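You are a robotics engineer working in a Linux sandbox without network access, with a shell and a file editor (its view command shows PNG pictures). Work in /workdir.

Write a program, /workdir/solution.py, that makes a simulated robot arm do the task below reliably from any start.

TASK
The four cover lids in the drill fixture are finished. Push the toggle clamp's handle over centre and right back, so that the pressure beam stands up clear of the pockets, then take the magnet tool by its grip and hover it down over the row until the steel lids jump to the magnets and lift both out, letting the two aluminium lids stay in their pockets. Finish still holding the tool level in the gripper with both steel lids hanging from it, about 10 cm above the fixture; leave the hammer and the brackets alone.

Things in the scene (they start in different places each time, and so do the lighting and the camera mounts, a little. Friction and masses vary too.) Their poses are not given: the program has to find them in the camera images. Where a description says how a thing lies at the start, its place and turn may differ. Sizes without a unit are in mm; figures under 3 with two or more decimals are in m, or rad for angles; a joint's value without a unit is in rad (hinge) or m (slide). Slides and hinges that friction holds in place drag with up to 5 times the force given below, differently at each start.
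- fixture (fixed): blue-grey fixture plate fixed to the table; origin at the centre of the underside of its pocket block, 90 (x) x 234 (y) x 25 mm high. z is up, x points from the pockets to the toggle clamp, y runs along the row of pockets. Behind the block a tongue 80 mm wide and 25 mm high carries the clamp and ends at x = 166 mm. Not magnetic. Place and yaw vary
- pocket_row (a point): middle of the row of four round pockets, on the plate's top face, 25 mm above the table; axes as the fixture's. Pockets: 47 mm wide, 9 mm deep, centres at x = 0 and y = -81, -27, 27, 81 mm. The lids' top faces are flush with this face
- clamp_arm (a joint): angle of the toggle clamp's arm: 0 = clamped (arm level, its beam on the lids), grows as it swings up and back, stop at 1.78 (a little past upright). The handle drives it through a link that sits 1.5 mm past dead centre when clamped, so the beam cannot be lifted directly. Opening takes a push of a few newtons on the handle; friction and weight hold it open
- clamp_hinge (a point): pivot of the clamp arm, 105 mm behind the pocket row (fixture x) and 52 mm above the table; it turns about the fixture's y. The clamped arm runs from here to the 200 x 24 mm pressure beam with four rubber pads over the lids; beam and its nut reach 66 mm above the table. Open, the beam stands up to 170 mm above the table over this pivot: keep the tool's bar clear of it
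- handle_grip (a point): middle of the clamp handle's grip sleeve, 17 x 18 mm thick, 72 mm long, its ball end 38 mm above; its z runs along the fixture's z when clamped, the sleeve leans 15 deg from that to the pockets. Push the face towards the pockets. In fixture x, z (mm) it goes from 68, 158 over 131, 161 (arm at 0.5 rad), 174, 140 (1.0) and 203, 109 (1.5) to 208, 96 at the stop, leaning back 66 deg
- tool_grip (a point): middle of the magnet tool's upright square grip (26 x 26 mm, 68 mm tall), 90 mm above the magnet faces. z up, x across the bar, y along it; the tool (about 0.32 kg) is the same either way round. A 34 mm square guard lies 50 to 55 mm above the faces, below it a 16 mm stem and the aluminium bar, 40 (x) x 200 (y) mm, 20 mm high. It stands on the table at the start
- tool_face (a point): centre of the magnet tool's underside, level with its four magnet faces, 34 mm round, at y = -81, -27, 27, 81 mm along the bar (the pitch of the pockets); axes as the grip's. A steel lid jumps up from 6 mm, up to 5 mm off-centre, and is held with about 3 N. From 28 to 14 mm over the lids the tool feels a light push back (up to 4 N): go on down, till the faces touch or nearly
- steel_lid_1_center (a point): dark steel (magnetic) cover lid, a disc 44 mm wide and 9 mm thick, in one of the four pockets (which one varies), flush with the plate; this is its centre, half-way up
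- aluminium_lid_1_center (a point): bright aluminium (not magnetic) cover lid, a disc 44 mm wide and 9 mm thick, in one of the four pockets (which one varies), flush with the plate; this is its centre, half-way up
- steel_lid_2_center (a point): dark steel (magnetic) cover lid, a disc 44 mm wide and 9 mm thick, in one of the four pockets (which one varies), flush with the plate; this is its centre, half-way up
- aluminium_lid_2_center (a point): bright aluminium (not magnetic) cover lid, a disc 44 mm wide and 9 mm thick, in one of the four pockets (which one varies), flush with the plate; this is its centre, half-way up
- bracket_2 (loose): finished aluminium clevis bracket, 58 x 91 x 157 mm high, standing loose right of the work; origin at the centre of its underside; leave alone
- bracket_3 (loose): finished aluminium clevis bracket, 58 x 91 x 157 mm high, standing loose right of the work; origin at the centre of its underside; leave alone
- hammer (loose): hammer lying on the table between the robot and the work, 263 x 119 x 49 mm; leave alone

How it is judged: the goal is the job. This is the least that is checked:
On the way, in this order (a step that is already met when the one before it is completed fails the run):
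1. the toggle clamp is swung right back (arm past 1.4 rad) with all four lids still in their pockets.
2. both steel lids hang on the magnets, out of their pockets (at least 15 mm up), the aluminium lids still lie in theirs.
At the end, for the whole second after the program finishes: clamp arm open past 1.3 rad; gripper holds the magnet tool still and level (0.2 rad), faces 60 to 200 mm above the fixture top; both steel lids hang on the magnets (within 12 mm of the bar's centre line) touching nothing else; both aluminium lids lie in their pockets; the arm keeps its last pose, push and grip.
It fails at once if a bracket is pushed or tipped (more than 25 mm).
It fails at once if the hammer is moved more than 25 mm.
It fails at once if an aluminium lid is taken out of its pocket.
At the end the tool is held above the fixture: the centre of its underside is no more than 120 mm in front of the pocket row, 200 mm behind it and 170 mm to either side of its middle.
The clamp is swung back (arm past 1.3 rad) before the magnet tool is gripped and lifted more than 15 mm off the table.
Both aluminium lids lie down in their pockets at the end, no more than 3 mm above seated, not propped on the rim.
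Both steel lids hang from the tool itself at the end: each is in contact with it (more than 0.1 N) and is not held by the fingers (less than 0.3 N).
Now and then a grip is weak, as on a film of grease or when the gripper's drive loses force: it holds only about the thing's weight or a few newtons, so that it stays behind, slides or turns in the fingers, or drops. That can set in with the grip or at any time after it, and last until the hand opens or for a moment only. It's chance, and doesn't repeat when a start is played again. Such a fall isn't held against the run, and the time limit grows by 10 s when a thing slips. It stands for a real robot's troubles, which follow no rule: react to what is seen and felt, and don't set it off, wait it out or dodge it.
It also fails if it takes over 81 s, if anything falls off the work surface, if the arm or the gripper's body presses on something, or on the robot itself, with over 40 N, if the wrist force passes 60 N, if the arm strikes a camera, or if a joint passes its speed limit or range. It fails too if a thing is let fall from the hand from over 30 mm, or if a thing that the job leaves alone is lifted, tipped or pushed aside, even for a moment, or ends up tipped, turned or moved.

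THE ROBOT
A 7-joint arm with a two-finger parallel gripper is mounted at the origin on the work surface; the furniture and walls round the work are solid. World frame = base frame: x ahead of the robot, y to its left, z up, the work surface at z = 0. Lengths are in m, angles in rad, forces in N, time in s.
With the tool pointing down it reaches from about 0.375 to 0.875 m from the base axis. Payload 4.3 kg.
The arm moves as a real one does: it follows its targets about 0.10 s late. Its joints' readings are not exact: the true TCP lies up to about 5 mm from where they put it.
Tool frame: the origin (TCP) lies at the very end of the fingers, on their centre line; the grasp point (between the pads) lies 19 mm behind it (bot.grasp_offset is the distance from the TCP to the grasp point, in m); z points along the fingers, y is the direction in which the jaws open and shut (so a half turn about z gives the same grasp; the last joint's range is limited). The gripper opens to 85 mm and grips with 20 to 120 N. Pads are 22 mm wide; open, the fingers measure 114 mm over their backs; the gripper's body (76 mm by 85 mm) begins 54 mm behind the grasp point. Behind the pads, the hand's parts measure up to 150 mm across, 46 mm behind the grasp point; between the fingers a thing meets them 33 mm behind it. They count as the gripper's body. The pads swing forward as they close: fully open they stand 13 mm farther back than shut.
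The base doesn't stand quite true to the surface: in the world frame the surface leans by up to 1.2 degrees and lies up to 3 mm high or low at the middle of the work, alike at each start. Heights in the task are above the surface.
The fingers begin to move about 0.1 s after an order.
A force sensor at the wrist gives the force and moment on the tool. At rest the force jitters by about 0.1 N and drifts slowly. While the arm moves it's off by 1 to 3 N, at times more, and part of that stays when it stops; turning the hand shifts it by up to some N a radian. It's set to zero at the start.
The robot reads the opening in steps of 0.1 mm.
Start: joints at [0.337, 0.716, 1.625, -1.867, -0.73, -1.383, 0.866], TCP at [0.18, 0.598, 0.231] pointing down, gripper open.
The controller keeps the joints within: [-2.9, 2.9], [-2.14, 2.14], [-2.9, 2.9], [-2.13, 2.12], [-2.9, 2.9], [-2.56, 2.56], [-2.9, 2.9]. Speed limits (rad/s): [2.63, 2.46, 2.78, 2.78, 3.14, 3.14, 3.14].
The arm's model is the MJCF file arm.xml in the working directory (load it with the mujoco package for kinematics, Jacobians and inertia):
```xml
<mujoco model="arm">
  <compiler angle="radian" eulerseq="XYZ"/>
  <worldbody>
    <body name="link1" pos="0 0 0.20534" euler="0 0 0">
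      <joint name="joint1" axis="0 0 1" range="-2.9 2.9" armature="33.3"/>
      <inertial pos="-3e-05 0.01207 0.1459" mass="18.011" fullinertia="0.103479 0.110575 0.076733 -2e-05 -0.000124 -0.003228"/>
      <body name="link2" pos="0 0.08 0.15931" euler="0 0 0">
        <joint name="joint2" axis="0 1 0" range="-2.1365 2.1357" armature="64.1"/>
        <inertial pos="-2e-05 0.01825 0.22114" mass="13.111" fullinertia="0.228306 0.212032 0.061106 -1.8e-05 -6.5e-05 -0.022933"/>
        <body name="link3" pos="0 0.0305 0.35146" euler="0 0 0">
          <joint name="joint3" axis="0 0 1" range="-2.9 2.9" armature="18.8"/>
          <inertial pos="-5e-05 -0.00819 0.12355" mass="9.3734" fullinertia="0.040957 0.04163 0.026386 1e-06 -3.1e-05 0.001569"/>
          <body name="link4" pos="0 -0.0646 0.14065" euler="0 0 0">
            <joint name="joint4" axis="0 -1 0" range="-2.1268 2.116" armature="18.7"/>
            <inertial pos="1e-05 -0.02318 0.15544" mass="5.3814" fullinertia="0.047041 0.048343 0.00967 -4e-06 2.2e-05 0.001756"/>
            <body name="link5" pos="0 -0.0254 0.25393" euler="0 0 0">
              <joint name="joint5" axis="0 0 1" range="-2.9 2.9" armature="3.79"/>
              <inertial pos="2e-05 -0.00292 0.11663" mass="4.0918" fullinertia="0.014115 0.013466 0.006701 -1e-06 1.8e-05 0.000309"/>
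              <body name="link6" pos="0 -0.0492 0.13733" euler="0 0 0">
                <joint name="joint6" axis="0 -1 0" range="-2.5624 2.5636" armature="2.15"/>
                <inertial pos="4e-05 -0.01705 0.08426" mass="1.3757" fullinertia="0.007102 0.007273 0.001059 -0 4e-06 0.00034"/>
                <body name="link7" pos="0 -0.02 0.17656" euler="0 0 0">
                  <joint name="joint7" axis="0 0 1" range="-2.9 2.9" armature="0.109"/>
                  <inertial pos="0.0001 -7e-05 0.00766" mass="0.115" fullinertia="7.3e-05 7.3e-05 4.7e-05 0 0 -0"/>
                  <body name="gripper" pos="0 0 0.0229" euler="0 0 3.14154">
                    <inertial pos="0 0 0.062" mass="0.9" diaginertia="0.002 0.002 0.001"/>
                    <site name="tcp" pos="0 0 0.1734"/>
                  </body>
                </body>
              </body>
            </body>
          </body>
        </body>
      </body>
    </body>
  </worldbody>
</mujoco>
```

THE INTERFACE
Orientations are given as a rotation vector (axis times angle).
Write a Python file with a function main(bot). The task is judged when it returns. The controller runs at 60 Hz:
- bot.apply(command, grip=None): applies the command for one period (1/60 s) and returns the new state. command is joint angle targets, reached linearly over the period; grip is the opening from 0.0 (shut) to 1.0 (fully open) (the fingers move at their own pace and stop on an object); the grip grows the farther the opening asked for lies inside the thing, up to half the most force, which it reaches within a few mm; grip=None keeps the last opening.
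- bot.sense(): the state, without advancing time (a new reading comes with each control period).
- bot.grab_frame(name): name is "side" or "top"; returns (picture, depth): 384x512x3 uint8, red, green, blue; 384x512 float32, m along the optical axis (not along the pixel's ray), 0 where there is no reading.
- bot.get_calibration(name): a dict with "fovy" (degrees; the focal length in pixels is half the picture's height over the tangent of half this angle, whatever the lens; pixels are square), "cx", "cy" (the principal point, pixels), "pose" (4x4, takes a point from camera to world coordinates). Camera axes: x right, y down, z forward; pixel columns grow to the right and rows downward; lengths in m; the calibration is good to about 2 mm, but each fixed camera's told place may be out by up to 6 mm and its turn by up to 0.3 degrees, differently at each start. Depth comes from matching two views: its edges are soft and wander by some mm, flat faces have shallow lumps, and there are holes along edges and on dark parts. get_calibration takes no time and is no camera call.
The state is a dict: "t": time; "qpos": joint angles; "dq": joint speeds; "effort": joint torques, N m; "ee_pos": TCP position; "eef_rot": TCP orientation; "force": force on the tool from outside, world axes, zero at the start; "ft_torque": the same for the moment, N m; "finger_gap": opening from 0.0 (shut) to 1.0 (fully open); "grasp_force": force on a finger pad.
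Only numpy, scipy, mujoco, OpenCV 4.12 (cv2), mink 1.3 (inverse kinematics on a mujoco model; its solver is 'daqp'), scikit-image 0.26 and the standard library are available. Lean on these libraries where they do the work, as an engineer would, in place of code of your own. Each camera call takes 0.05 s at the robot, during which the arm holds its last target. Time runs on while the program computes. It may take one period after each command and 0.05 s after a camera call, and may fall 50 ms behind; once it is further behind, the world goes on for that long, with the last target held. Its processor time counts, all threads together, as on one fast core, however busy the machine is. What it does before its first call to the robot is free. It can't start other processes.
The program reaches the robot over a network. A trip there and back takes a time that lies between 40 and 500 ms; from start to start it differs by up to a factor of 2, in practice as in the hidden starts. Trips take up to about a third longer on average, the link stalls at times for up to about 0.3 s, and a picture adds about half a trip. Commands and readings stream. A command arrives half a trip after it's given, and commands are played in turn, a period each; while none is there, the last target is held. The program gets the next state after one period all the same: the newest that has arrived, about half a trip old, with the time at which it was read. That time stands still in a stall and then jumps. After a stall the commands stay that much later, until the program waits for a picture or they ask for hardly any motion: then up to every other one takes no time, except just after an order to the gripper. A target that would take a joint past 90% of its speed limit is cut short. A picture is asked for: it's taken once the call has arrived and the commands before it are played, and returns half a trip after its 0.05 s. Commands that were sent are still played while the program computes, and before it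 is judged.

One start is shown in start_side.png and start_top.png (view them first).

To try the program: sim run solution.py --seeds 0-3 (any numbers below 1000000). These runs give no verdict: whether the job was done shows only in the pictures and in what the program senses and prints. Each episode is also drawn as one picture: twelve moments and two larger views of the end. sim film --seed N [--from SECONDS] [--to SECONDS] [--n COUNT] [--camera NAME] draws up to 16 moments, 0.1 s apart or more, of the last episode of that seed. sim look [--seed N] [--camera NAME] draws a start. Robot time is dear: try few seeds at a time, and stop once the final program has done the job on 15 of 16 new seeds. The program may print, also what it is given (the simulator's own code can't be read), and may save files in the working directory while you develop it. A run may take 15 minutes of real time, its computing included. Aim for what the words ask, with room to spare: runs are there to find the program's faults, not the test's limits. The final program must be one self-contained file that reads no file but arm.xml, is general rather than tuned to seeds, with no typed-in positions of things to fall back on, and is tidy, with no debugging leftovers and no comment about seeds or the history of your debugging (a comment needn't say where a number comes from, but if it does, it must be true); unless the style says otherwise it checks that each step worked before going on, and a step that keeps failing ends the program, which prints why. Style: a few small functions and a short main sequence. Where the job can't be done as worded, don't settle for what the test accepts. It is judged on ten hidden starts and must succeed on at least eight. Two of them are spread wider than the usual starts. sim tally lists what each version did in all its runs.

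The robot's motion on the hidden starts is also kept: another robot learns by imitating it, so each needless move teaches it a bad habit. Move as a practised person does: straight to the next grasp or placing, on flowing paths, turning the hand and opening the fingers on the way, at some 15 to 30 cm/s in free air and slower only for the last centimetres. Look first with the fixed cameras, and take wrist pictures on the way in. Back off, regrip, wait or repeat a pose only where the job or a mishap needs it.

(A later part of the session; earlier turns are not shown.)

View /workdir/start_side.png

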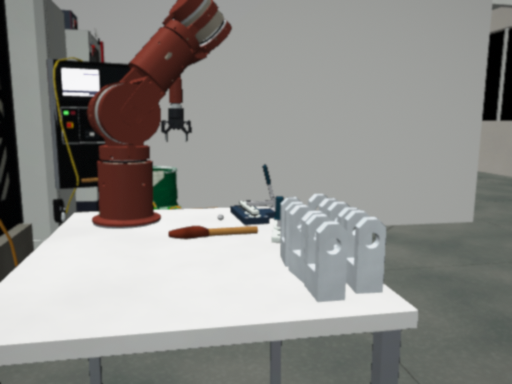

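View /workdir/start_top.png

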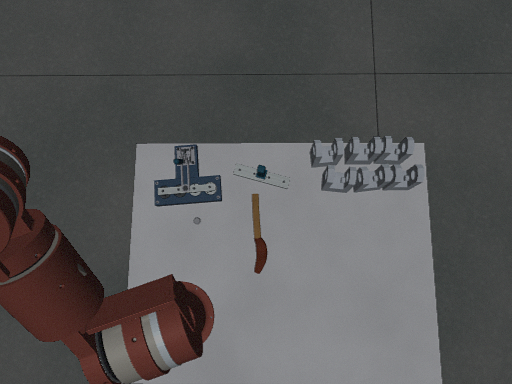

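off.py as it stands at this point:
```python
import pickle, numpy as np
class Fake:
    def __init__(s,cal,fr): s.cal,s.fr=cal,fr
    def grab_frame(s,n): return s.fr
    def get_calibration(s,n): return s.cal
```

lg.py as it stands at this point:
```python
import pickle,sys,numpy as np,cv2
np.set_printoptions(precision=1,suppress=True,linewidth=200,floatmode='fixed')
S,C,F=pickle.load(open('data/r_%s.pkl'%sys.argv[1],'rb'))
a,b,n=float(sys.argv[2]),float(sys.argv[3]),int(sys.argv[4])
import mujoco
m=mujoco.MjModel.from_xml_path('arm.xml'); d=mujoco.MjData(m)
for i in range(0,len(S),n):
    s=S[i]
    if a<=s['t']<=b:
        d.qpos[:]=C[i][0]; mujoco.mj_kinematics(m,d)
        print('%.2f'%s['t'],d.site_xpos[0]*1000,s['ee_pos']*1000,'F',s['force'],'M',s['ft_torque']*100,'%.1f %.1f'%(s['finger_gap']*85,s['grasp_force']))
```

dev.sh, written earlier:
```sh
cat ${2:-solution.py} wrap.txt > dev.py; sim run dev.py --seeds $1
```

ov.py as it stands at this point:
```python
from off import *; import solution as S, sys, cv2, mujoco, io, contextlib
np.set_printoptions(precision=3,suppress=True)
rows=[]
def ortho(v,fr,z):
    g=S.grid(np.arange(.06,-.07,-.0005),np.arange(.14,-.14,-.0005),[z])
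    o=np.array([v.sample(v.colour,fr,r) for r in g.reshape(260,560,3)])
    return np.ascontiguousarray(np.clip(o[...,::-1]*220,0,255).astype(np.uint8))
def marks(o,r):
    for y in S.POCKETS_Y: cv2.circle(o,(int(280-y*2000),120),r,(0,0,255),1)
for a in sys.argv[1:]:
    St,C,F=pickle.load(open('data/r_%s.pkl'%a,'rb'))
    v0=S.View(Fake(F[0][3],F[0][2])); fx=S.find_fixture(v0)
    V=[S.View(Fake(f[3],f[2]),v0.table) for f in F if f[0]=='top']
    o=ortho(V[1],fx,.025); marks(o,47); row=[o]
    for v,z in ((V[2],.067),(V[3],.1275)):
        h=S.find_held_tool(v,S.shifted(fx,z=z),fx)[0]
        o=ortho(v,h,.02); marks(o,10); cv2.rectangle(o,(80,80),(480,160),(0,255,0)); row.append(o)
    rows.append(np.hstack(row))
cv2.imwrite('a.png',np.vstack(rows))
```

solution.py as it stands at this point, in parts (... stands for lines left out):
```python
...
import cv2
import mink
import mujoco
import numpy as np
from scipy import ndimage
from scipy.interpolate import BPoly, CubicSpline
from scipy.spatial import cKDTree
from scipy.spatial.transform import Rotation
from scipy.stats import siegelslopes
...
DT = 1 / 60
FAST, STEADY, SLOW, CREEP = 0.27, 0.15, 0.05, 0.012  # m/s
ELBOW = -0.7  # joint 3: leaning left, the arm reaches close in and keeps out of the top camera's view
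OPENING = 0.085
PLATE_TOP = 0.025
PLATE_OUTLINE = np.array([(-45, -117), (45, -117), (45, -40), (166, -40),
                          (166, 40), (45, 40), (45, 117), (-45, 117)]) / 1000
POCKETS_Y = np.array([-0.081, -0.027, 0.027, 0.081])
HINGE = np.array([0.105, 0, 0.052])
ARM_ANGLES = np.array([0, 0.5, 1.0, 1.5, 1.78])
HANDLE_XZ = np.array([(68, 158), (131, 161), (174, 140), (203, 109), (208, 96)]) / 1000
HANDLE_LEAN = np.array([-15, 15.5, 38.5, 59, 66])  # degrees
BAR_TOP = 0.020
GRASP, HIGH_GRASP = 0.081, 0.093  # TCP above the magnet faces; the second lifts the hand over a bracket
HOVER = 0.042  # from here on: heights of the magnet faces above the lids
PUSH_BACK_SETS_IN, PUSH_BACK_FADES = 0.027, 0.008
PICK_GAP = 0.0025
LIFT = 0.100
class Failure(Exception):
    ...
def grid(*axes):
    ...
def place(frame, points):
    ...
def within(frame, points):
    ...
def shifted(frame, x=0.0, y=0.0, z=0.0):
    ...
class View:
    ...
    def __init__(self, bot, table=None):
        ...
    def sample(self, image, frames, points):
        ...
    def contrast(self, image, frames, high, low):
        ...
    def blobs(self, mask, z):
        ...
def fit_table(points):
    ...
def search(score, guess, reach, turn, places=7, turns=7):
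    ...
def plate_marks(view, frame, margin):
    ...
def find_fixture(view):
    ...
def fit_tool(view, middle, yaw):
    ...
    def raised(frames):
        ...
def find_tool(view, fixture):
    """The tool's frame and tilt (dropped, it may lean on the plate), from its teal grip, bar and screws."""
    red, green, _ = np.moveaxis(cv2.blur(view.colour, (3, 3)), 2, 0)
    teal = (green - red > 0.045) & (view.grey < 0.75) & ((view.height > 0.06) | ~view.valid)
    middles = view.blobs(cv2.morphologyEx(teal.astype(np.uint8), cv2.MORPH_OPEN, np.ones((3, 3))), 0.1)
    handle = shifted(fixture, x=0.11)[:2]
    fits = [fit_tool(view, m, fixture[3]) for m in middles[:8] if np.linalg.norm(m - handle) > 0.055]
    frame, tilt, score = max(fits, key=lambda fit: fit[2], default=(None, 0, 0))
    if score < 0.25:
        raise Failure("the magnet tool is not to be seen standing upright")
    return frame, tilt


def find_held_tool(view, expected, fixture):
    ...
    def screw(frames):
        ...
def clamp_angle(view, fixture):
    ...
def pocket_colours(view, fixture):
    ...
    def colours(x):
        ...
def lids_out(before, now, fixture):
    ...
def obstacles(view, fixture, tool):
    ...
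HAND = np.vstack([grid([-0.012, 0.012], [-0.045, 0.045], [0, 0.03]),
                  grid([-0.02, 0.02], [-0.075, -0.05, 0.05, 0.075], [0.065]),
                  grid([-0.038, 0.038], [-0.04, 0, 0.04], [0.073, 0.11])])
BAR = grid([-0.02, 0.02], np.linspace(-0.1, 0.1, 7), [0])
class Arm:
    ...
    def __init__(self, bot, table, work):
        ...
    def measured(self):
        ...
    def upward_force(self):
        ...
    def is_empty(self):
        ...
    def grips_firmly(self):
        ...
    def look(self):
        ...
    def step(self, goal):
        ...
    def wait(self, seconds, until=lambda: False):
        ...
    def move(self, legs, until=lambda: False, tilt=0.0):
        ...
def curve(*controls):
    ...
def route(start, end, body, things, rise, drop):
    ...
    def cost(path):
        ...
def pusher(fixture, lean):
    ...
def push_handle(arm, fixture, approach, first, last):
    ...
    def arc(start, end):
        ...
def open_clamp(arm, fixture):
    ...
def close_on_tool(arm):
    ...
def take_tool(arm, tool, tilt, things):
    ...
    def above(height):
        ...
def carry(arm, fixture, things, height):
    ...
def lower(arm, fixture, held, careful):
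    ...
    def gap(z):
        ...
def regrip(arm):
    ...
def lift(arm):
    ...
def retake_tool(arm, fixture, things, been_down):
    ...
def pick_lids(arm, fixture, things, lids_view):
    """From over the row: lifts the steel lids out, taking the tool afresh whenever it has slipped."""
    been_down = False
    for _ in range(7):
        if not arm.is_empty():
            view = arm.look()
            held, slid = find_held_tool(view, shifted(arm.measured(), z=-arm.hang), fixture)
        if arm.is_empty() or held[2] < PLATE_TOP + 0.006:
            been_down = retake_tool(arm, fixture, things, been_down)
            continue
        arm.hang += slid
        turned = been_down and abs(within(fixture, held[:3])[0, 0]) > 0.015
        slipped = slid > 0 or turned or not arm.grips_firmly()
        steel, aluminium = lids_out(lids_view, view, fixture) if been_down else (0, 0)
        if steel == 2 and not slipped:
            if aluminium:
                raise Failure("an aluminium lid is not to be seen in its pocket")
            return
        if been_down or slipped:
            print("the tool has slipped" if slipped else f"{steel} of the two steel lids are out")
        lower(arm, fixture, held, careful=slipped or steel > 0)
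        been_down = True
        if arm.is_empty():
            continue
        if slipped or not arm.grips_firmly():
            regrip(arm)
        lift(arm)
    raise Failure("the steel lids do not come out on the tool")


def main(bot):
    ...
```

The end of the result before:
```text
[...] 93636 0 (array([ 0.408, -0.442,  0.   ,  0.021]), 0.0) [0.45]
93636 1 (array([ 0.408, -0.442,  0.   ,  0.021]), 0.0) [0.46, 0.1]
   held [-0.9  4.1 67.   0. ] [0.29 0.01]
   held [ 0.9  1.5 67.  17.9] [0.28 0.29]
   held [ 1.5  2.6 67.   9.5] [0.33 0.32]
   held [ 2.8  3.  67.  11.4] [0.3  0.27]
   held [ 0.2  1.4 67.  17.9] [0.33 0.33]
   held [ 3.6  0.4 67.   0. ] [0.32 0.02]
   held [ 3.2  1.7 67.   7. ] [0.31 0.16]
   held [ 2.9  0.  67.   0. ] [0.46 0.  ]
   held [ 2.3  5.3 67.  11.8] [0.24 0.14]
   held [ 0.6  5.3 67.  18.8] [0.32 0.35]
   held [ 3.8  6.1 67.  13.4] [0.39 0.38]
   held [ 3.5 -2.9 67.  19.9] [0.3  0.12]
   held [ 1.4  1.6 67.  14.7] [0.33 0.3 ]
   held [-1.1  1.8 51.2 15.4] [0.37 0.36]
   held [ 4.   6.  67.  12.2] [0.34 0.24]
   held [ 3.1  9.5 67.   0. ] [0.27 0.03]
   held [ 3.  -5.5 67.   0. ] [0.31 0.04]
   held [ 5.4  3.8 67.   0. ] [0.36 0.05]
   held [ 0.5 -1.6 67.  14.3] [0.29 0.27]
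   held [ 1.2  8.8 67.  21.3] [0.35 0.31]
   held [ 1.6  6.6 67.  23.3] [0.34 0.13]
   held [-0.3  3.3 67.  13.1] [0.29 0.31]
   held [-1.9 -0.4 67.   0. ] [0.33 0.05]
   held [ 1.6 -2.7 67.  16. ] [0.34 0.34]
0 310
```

```bash
cd /workdir; sed -i 's/if score < 0.25:/if score < 0.2:/' solution.py; g(){ grep -v 'printed\|drawn' | sed 's/(forces smoothed.*limit)//' | tr '\n' ' ' | sed 's/seed /\nseed /g; s/  */ /g'; }; for r in 105 110 113; do sim run solution.py --seeds $r | g; done
```

```text

seed 105: ran (16.96 s, 0.09 s of it while the program computed) peaks : {'wrist_N': 7.14, 'joint_speed': 0.39} done: the tool is held over the fixture and both steel lids are out of their pockets 1 run 
seed 110: ran (16.42 s, 0.08 s of it while the program computed) peaks : {'wrist_N': 6.37, 'joint_speed': 0.42} done: the tool is held over the fixture and both steel lids are out of their pockets 1 run 
seed 113: ran (16.28 s, 0.08 s of it while the program computed) peaks : {'wrist_N': 7.2, 'joint_speed': 0.45} done: the tool is held over the fixture and both steel lids are out of their pockets 1 run
```

```bash
cd /workdir; g(){ grep -v 'printed\|drawn' | sed 's/(forces smoothed.*limit)//' | tr '\n' ' ' | sed 's/seed /\nseed /g; s/  */ /g'; }; for r in 200-207 208-215; do sim run solution.py --seeds $r | g; done
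python - <<'E'
import cv2,glob,numpy as np
T=[];Sd=[]
for s in range(200,216):
    f=glob.glob('pics/film_*_%d.png'%s)
    if not f: continue
    im=cv2.imread(f[-1]); 
    t=cv2.resize(im[790:950,100:380],None,fx=1.7,fy=1.7,interpolation=cv2.INTER_CUBIC); d=cv2.resize(im[810:940,820:1000],None,fx=2.6,fy=2.6,interpolation=cv2.INTER_CUBIC)
    for x in (t,d): cv2.putText(x,str(s),(5,20),0,.7,(0,255,255),2)
    T.append(t);Sd.append(d)
for n,L in (('a',T),('b',Sd)):
    while len(L)%4: L.append(L[0]*0)
    cv2.imwrite(n+'.png',np.vstack([np.hstack(L[i:i+4]) for i in range(0,len(L),4)]))
E
```

View /workdir/a.png

View /workdir/b.png

```text

seed 200: ran (16.71 s, 0.15 s of it while the program computed) peaks : {'wrist_N': 7.69, 'joint_speed': 0.5} done: the tool is held over the fixture and both steel lids are out of their pockets 
seed 201: ran (16.85 s, 0.15 s of it while the program computed) peaks : {'wrist_N': 6.56, 'joint_speed': 0.55} done: the tool is held over the fixture and both steel lids are out of their pockets 
seed 202: ran (16.33 s, 0.15 s of it while the program computed) peaks : {'wrist_N': 7.2, 'joint_speed': 0.39} done: the tool is held over the fixture and both steel lids are out of their pockets 
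seed 203: ran (17.24 s, 0.15 s of it while the program computed) peaks : {'wrist_N': 7.55, 'joint_speed': 0.44} done: the tool is held over the fixture and both steel lids are out of their pockets 
seed 204: ran (16.36 s, 0.13 s of it while the program computed) peaks : {'wrist_N': 6.89, 'joint_speed': 0.45} done: the tool is held over the fixture and both steel lids are out of their pockets 
seed 205: ran (16.27 s, 0.14 s of it while the program computed) peaks : {'wrist_N': 8.6, 'joint_speed': 0.49} done: the tool is held over the fixture and both steel lids are out of their pockets 
seed 206: ran (16.64 s, 0.15 s of it while the program computed) peaks : {'wrist_N': 7.16, 'joint_speed': 0.51} done: the tool is held over the fixture and both steel lids are out of their pockets 
seed 207: ran (16.35 s, 0.15 s of it while the program computed) peaks : {'wrist_N': 7.5, 'joint_speed': 0.57} done: the tool is held over the fixture and both steel lids are out of their pockets 8 run 
seed 208: ran (16.0 s, 0.1 s of it while the program computed) peaks : {'wrist_N': 8.32, 'joint_speed': 0.42} done: the tool is held over the fixture and both steel lids are out of their pockets 
seed 209: ran (16.28 s, 0.11 s of it while the program computed) peaks : {'wrist_N': 7.54, 'joint_speed': 0.53} done: the tool is held over the fixture and both steel lids are out of their pockets 
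seed 210: ran (65.18 s, 0.15 s of it while the program computed) peaks : {'wrist_N': 19.9, 'joint_speed': 0.49} 1 of the two steel lids are out 1 of the two steel lids are out 1 of the two steel lids are out 1 of the two steel lids are out 1 of the two steel lids are out 1 of the two steel lids are out stopped: the steel lids do not come out on the tool 
seed 211: ran (17.31 s, 0.12 s of it while the program computed) peaks : {'wrist_N': 8.46, 'joint_speed': 0.44} done: the tool is held over the fixture and both steel lids are out of their pockets 
seed 212: ran (17.87 s, 0.1 s of it while the program computed) peaks : {'wrist_N': 6.72, 'joint_speed': 0.41} done: the tool is held over the fixture and both steel lids are out of their pockets 
seed 213: ran (15.85 s, 0.09 s of it while the program computed) peaks : {'wrist_N': 7.45, 'joint_speed': 0.47} done: the tool is held over the fixture and both steel lids are out of their pockets 
seed 214: ran (16.82 s, 0.15 s of it while the program computed) peaks : {'wrist_N': 7.26, 'joint_speed': 0.48} done: the tool is held over the fixture and both steel lids are out of their pockets 
seed 215: ran (17.17 s, 0.08 s of it while the program computed) peaks : {'wrist_N': 8.09, 'joint_speed': 0.46} done: the tool is held over the fixture and both steel lids are out of their pockets 8 run
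```

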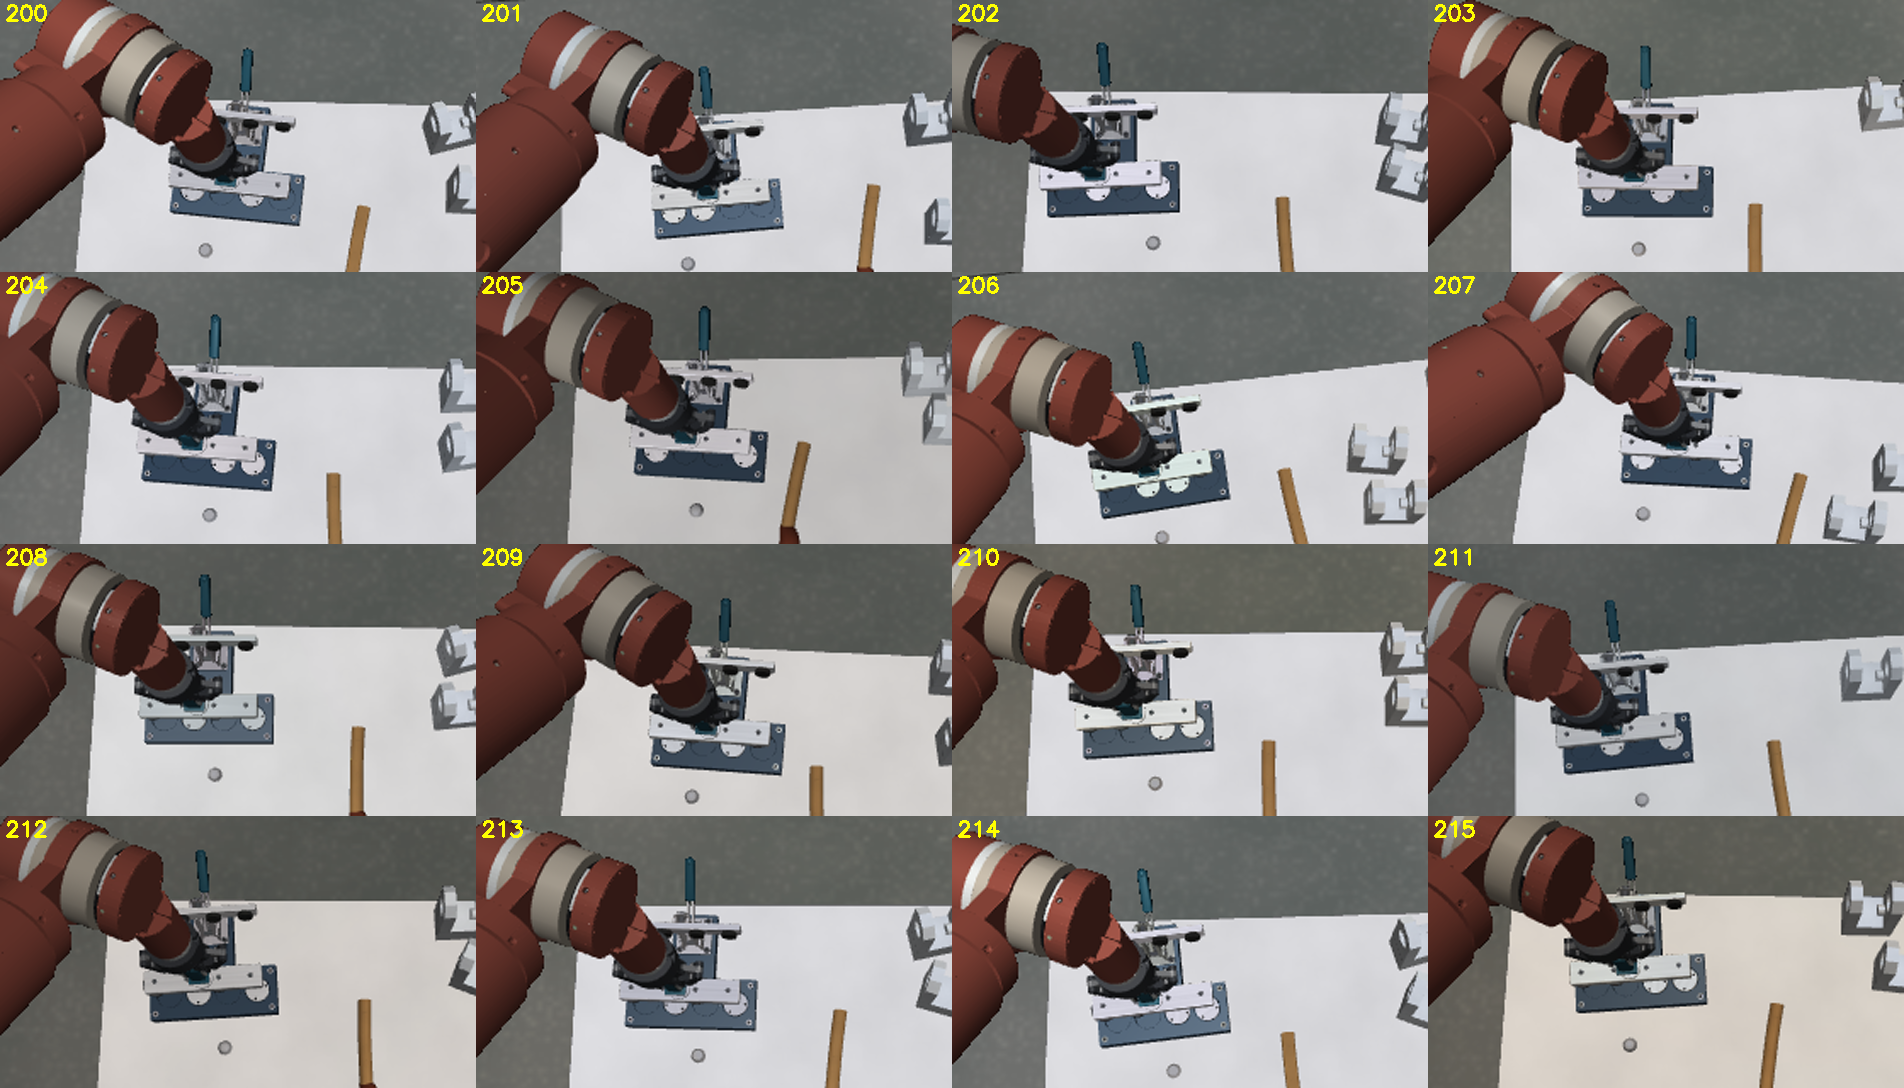

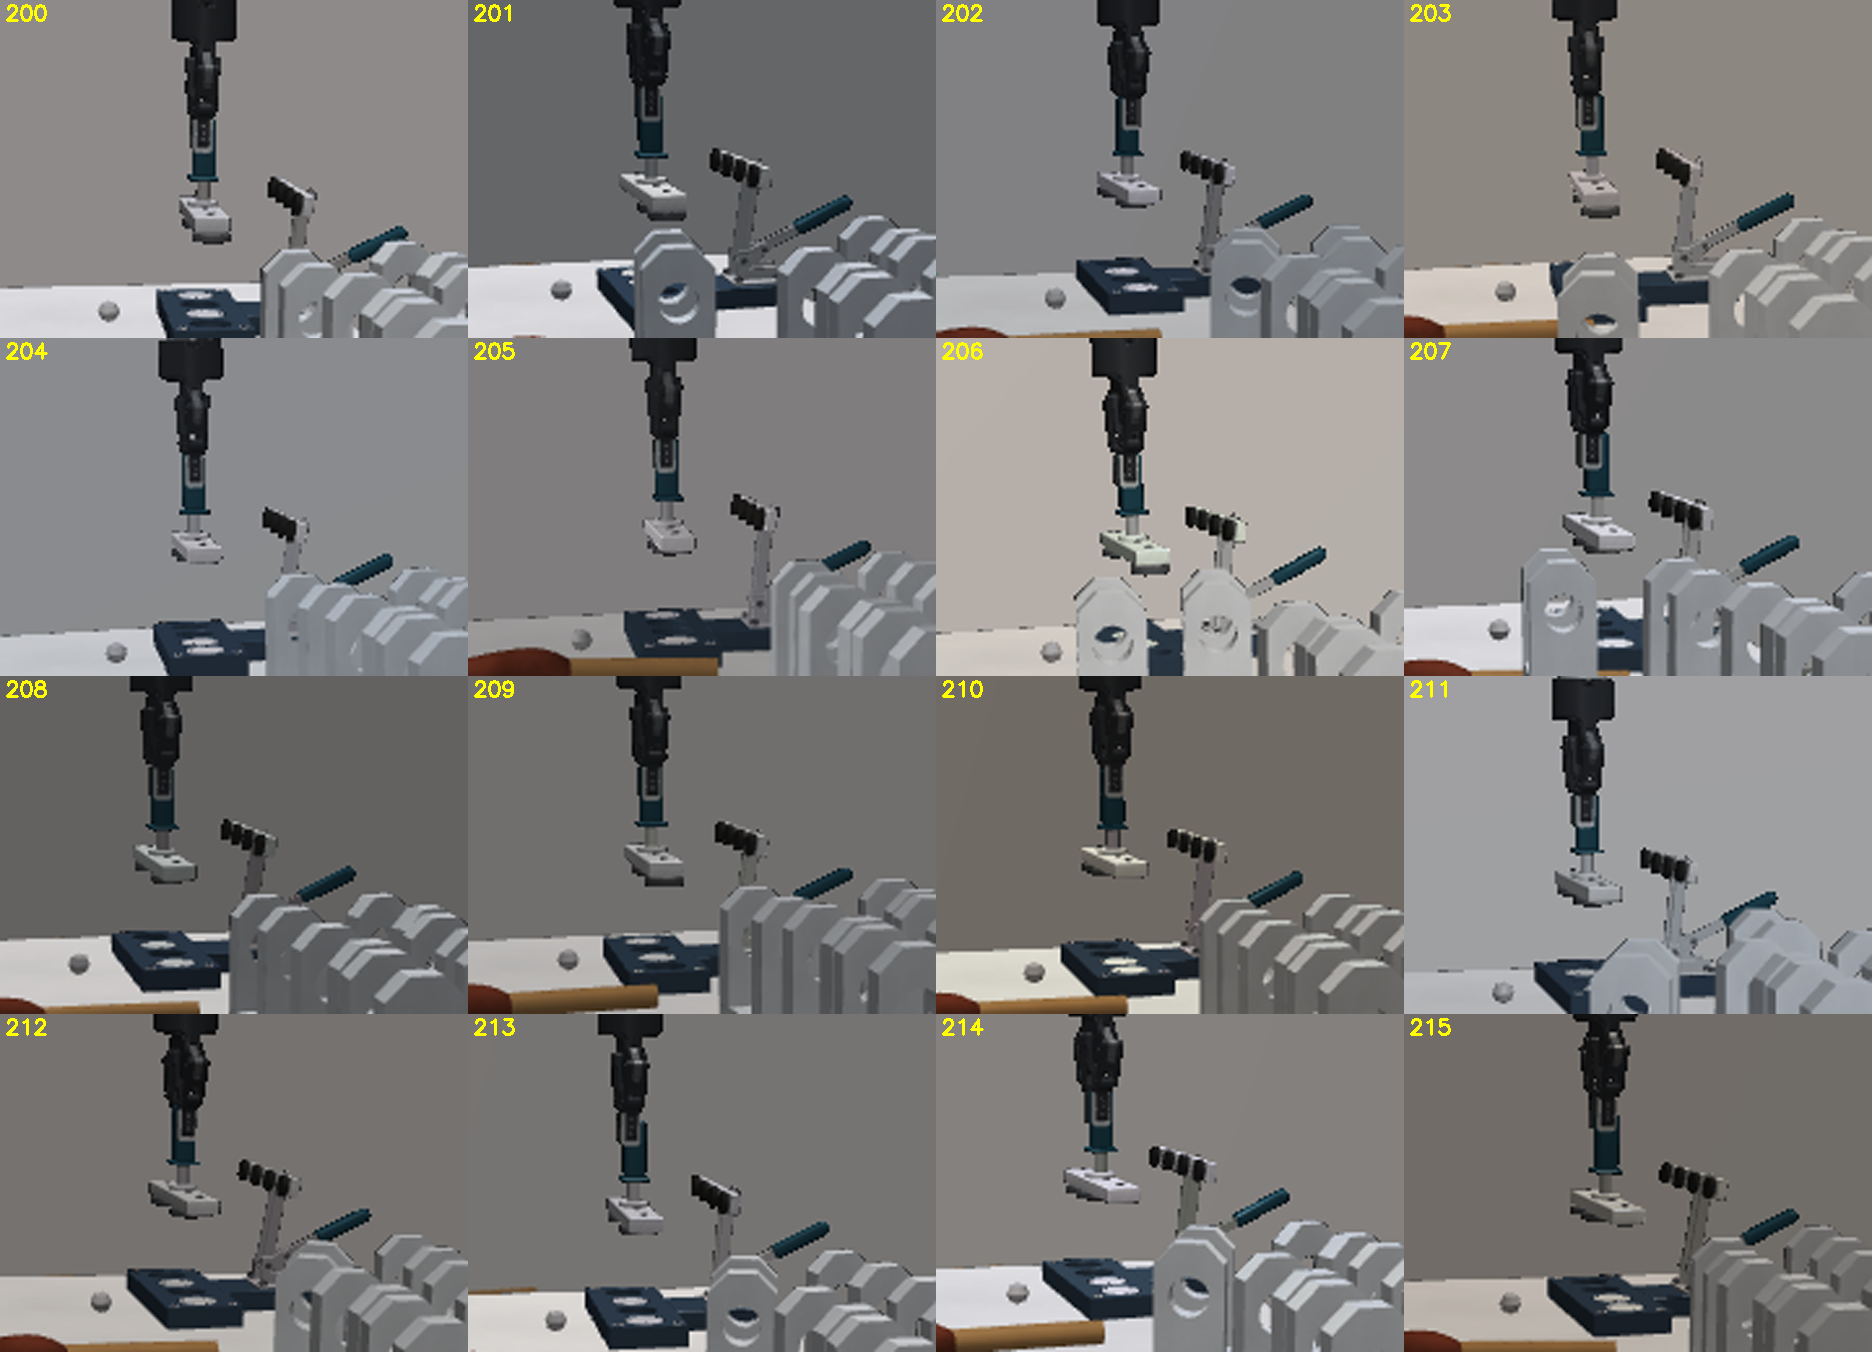

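```bash
cd /workdir; sed 's/for _ in range(7):/for _ in range(2):/' solution.py > short.py; sh dev.sh 210 short.py | tee out.txt | grep -v drawn; L=$(grep ' log ' out.txt | awk '{print $2}'); python ov.py $L; cat > t9.py <<'E'
from off import *; import solution as S, sys
np.set_printoptions(precision=2,suppress=True)
St,C,F=pickle.load(open('data/r_%s.pkl'%sys.argv[1],'rb')); v=S.View(Fake(F[0][3],F[0][2])); f=S.find_fixture(v); print(v.eye,f)
for k in (1,3): print(np.hstack(S.pocket_colours(S.View(Fake(F[k][3],F[k][2]),v.table),f)))
E
python t9.py $L
```

View /workdir/a.png

```text
seed 210: ran (16.52 s, 0.09 s of it while the program computed)
  peaks (forces smoothed over 0.04 s; joint_speed as a share of its limit): {'wrist_N': 7.47, 'joint_speed': 0.49}
  printed:
    log 52833
       find_fixture [ 0.4254 -0.048   0.      0.0523]
       find_tool (array([ 0.4776, -0.3004,  0.    , -0.1389]), 0.0)
       clamp_angle 1.61
       find_held_tool [-1.5, -10.8, 68.2, 'dyaw', 0.017, 'yaw', 0.018, 'slid', 0.0]
       lower (0.0874, 13.0583)
       find_held_tool [1.5, -0.2, 125.0, 'dyaw', 0.013, 'yaw', -0.004, 'slid', 0.0]
    done: the tool is held over the fixture and both steel lids are out of their pockets
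1 run
[ 0.14 -0.29  1.42] [ 0.43 -0.05  0.    0.05]
[[1.02 1.02 1.   0.42 0.49 0.53]
 [0.94 0.95 0.92 0.4  0.46 0.51]
 [0.35 0.37 0.37 0.39 0.45 0.5 ]
 [0.35 0.36 0.36 0.37 0.44 0.49]]
[[1.01 1.02 0.99 0.42 0.48 0.52]
 [0.94 0.94 0.92 0.4  0.47 0.51]
 [0.38 0.45 0.49 0.39 0.45 0.5 ]
 [0.37 0.44 0.49 0.37 0.43 0.48]]
```

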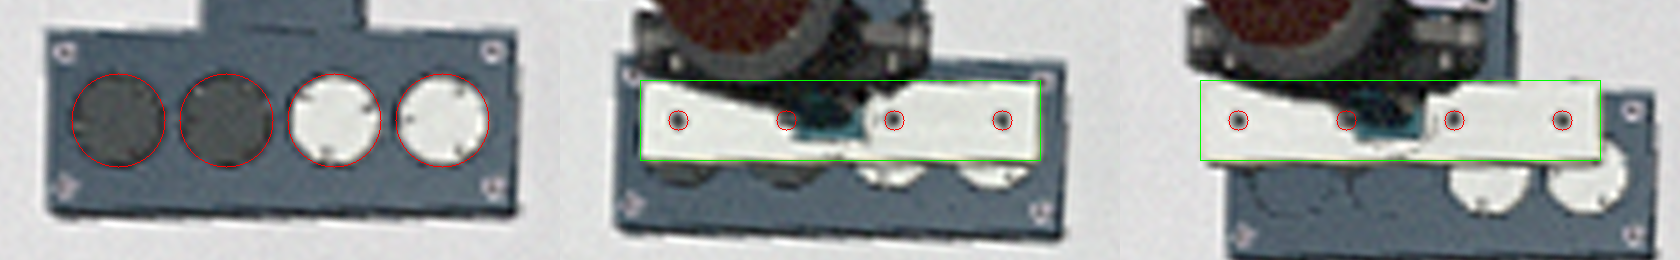

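```bash
cd /workdir; ls -t pics/*_210.png; cp $(ls -t pics/*_210.png | tail -1) f210.png; python - <<'E'
import cv2,numpy as np
im=cv2.imread('f210.png')
L=[cv2.resize(im[r*225+70:r*225+150,c*300+110:c*300+200],None,fx=5,fy=5,interpolation=cv2.INTER_CUBIC) for r in range(3) for c in range(4)]
T=[cv2.resize(im[790:950,130:310],None,fx=5,fy=5,interpolation=cv2.INTER_CUBIC),cv2.resize(im[810:970,820:1000],None,fx=5,fy=5,interpolation=cv2.INTER_CUBIC)]
cv2.imwrite('a.png',np.vstack([np.hstack(L[i:i+4]) for i in (0,4,8)]+[np.hstack(T)]))
E
```

View /workdir/a.png

```text
pics/film_88_210.png
pics/film_87_210.png
```

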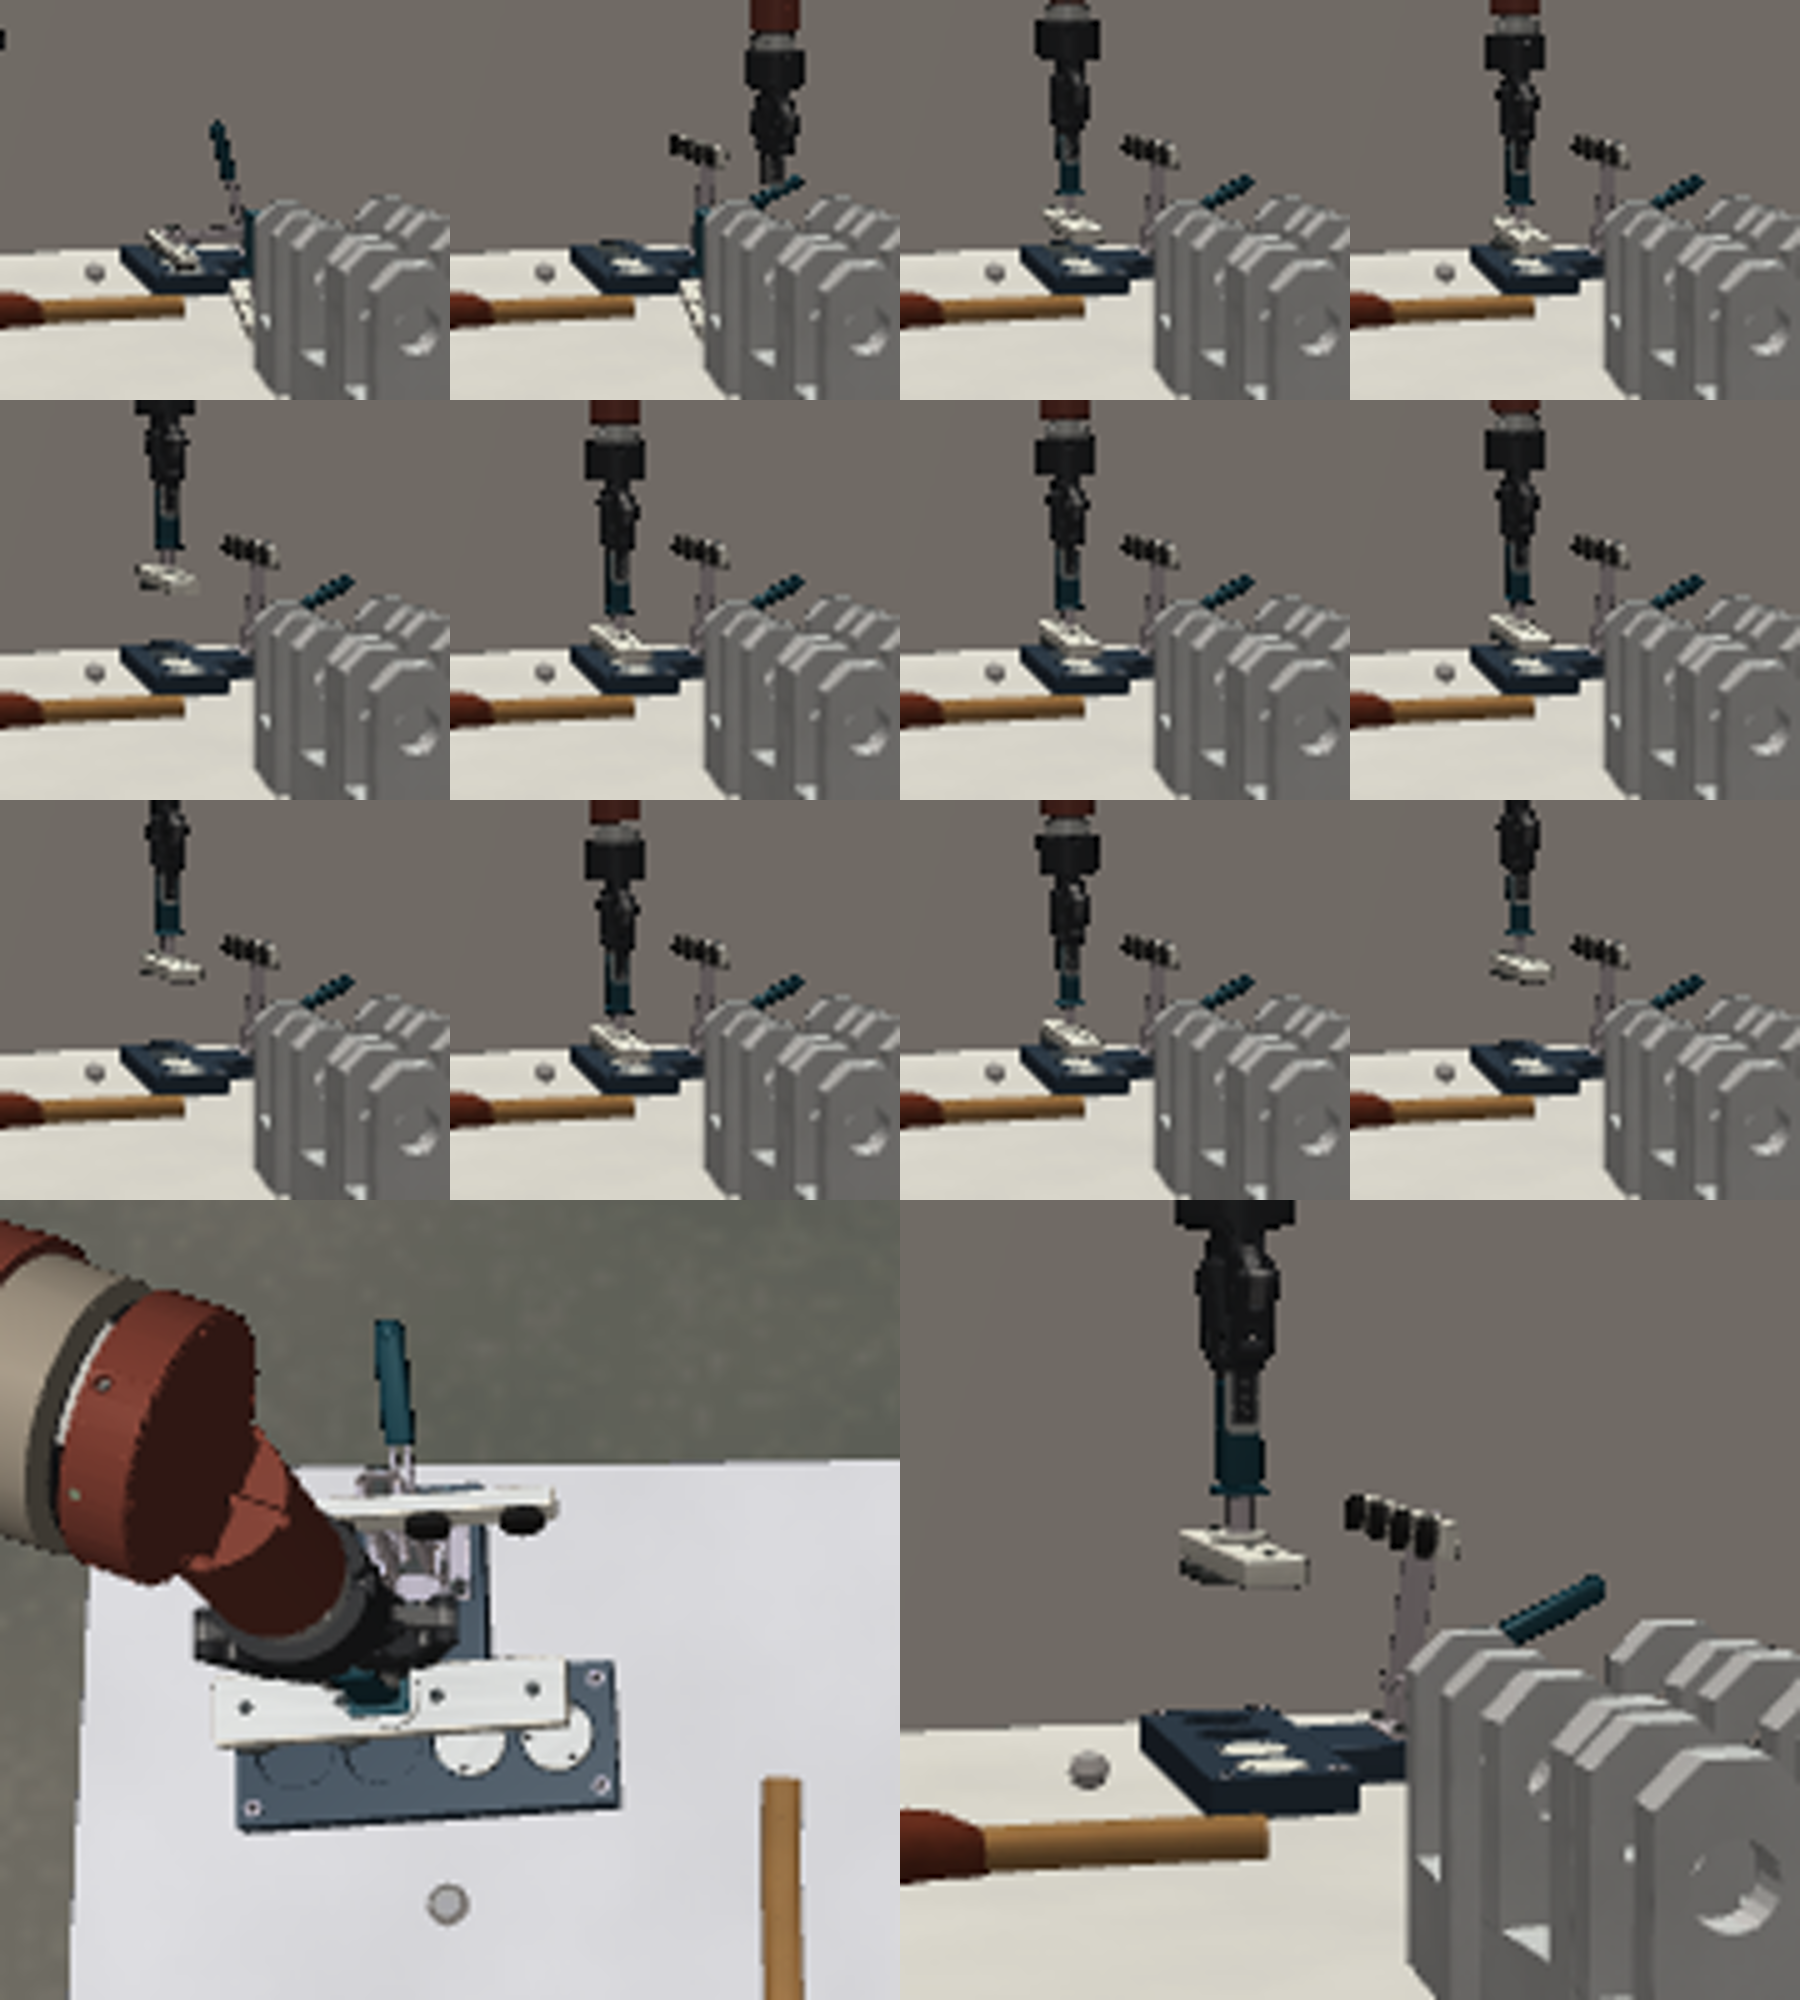

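```bash
cd /workdir; python - <<'E'
import cv2,numpy as np
im=cv2.imread('f210.png')
L=[cv2.convertScaleAbs(cv2.resize(im[r*225+98:r*225+132,c*300+130:c*300+165],None,fx=13,fy=13,interpolation=0),alpha=2.2) for r,c in ((0,1),(1,0),(2,0),(2,3))]
cv2.imwrite('a.png',np.hstack(L))
E
python lg.py 52833 11.6 13.6 3 | cut -c1-110
```

View /workdir/a.png

```text
11.75 [427.6 -48.7 150.5] [428.3 -48.8 151.5] F [-0.2 -0.1 -4.3] M [-0.7 -3.8 -0.5] 25.2 59.3
11.78 [427.6 -48.3 150.0] [428.1 -48.9 151.3] F [-0.3 -0.2 -4.1] M [-0.2 -1.6  0.0] 25.2 59.3
11.82 [427.7 -47.5 149.1] [427.9 -49.1 151.1] F [-0.2 -0.3 -4.1] M [0.1 0.2 0.2] 25.2 59.3
11.90 [427.9 -46.4 147.8] [427.6 -49.2 150.8] F [-0.3 -0.1 -4.2] M [0.4 0.4 2.5] 25.2 59.3
11.95 [428.1 -45.1 146.2] [427.5 -49.3 150.7] F [-0.5 -0.0 -4.2] M [ 0.3 -2.0  0.6] 25.2 59.3
12.00 [428.3 -43.7 144.2] [427.5 -49.4 150.6] F [-0.5 -0.3 -4.2] M [ 0.5 -0.4  3.5] 25.2 59.3
12.03 [428.5 -42.2 141.9] [427.5 -49.4 150.5] F [-0.5 -0.3 -4.0] M [ 1.9 -3.3  0.3] 25.2 59.3
12.09 [428.7 -40.8 139.4] [427.6 -49.7 149.8] F [-0.2 -0.4 -4.0] M [-2.5 -0.3  1.7] 25.2 59.2
12.15 [428.9 -39.6 136.9] [427.8 -49.3 148.6] F [-0.0 -1.1 -3.9] M [-6.8 -0.6  3.6] 25.2 59.2
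12.20 [429.0 -38.6 134.4] [428.1 -48.0 146.9] F [-0.4 -1.2 -4.0] M [-2.0 -2.7  2.4] 25.2 59.2
12.24 [429.1 -37.9 131.9] [428.3 -46.6 145.1] F [-0.4 -0.9 -3.9] M [-0.9 -0.7  1.8] 25.2 59.3
12.30 [429.1 -37.6 129.4] [428.5 -44.3 142.2] F [-0.6 -0.4 -2.7] M [ 2.3 -7.3 -2.3] 25.2 59.3
12.33 [429.1 -37.6 126.9] [428.6 -43.1 140.4] F [-0.9 -0.2 -2.9] M [ 9.9 -2.6 -2.5] 25.2 59.4
12.39 [429.0 -37.5 124.4] [428.7 -41.0 137.2] F [-0.2 -1.2  1.1] M [14.9 -3.8  4.0] 25.2 59.9
12.45 [429.0 -37.5 121.9] [428.6 -39.4 134.2] F [ 0.0 -1.0  1.1] M [ 6.2 -3.4 -0.1] 25.2 59.8
12.50 [429.0 -37.5 120.0] [428.7 -38.4 131.7] F [-0.1 -1.0  1.3] M [14.8 -1.9  2.6] 25.2 59.9
12.55 [428.9 -37.5 118.5] [428.8 -37.7 129.3] F [ 0.0 -0.8  2.2] M [32.6 -0.1  1.2] 25.2 60.0
12.59 [428.9 -37.5 117.4] [428.8 -37.4 127.6] F [ 0.3 -0.9  1.2] M [19.1  1.2  2.8] 25.2 60.0
12.64 [428.9 -37.5 116.5] [428.9 -37.0 125.5] F [ 0.2 -0.4  0.8] M [13.0  1.2  2.5] 25.2 59.8
12.70 [428.9 -37.5 115.8] [429.0 -36.5 123.0] F [-0.8 -0.7 -1.4] M [3.4 2.3 3.8] 25.2 59.6
12.75 [428.9 -37.5 115.3] [429.0 -36.0 120.9] F [-0.5 -0.7 -3.3] M [0.5 4.5 4.7] 25.2 59.5
12.78 [428.9 -37.5 114.9] [428.9 -35.8 119.7] F [-0.2 -0.4 -3.6] M [2.2 2.3 2.6] 25.2 59.4
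12.85 [428.9 -37.5 114.5] [428.6 -35.9 117.6] F [-0.2 -0.1 -4.7] M [ 2.7 -6.2  1.5] 25.2 59.2
12.90 [428.9 -37.5 114.5] [428.5 -36.2 116.5] F [-0.2 -0.3 -5.8] M [-3.7 -3.8  2.5] 25.2 59.1
12.93 [428.9 -37.5 114.5] [428.5 -36.4 116.0] F [-0.1 -0.1 -6.1] M [-10.6  -2.9   0.3] 25.2 59.1
12.98 [428.9 -37.5 114.5] [428.6 -36.8 115.4] F [-0.2 -0.1 -6.3] M [ 1.1 -3.0  0.5] 25.2 59.4
13.04 [428.9 -37.5 114.5] [428.8 -37.1 115.1] F [-0.1 -0.6 -5.8] M [-8.4 -2.8  1.7] 25.2 59.5
13.09 [428.9 -37.5 114.5] [428.9 -37.2 114.9] F [-0.3 -0.7 -5.4] M [-7.5 -1.2  3.3] 25.2 59.5
13.13 [428.9 -37.5 114.5] [429.0 -37.3 114.8] F [-0.3 -0.8 -5.4] M [-7.6 -0.6  3.7] 25.2 59.5
13.18 [428.9 -37.5 114.6] [429.0 -37.4 114.7] F [-0.1 -0.6 -5.4] M [-6.8 -1.9  3.2] 25.2 59.5
13.24 [428.9 -37.5 115.0] [429.0 -37.5 114.7] F [-0.3 -0.7 -5.3] M [-5.9 -2.1  4.2] 25.2 59.5
13.30 [428.9 -37.5 115.8] [429.0 -37.5 114.7] F [-0.3 -0.7 -5.2] M [-5.5 -1.0  1.9] 25.2 59.5
13.35 [428.9 -37.5 117.1] [429.0 -37.5 114.7] F [-0.2 -0.7 -5.3] M [-7.6  0.2  1.8] 25.2 59.5
13.40 [428.9 -37.5 119.0] [429.0 -37.5 114.7] F [-0.3 -0.7 -5.3] M [-4.9  0.2  2.4] 25.2 59.5
13.43 [429.0 -37.5 121.2] [429.0 -37.5 114.7] F [-0.3 -0.7 -5.3] M [-5.6 -1.2  3.0] 25.2 59.5
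13.50 [429.0 -37.5 123.9] [429.0 -37.5 114.7] F [-0.2 -0.7 -5.3] M [-6.3 -0.1  3.0] 25.2 59.5
13.54 [429.1 -37.6 127.2] [429.0 -37.5 114.7] F [-0.2 -0.6 -5.4] M [-6.7  0.4  3.1] 25.2 59.5
13.60 [429.1 -37.6 131.3] [429.0 -37.7 115.0] F [-0.4  0.6 -6.2] M [26.3 -6.5  1.1] 25.2 59.4
```

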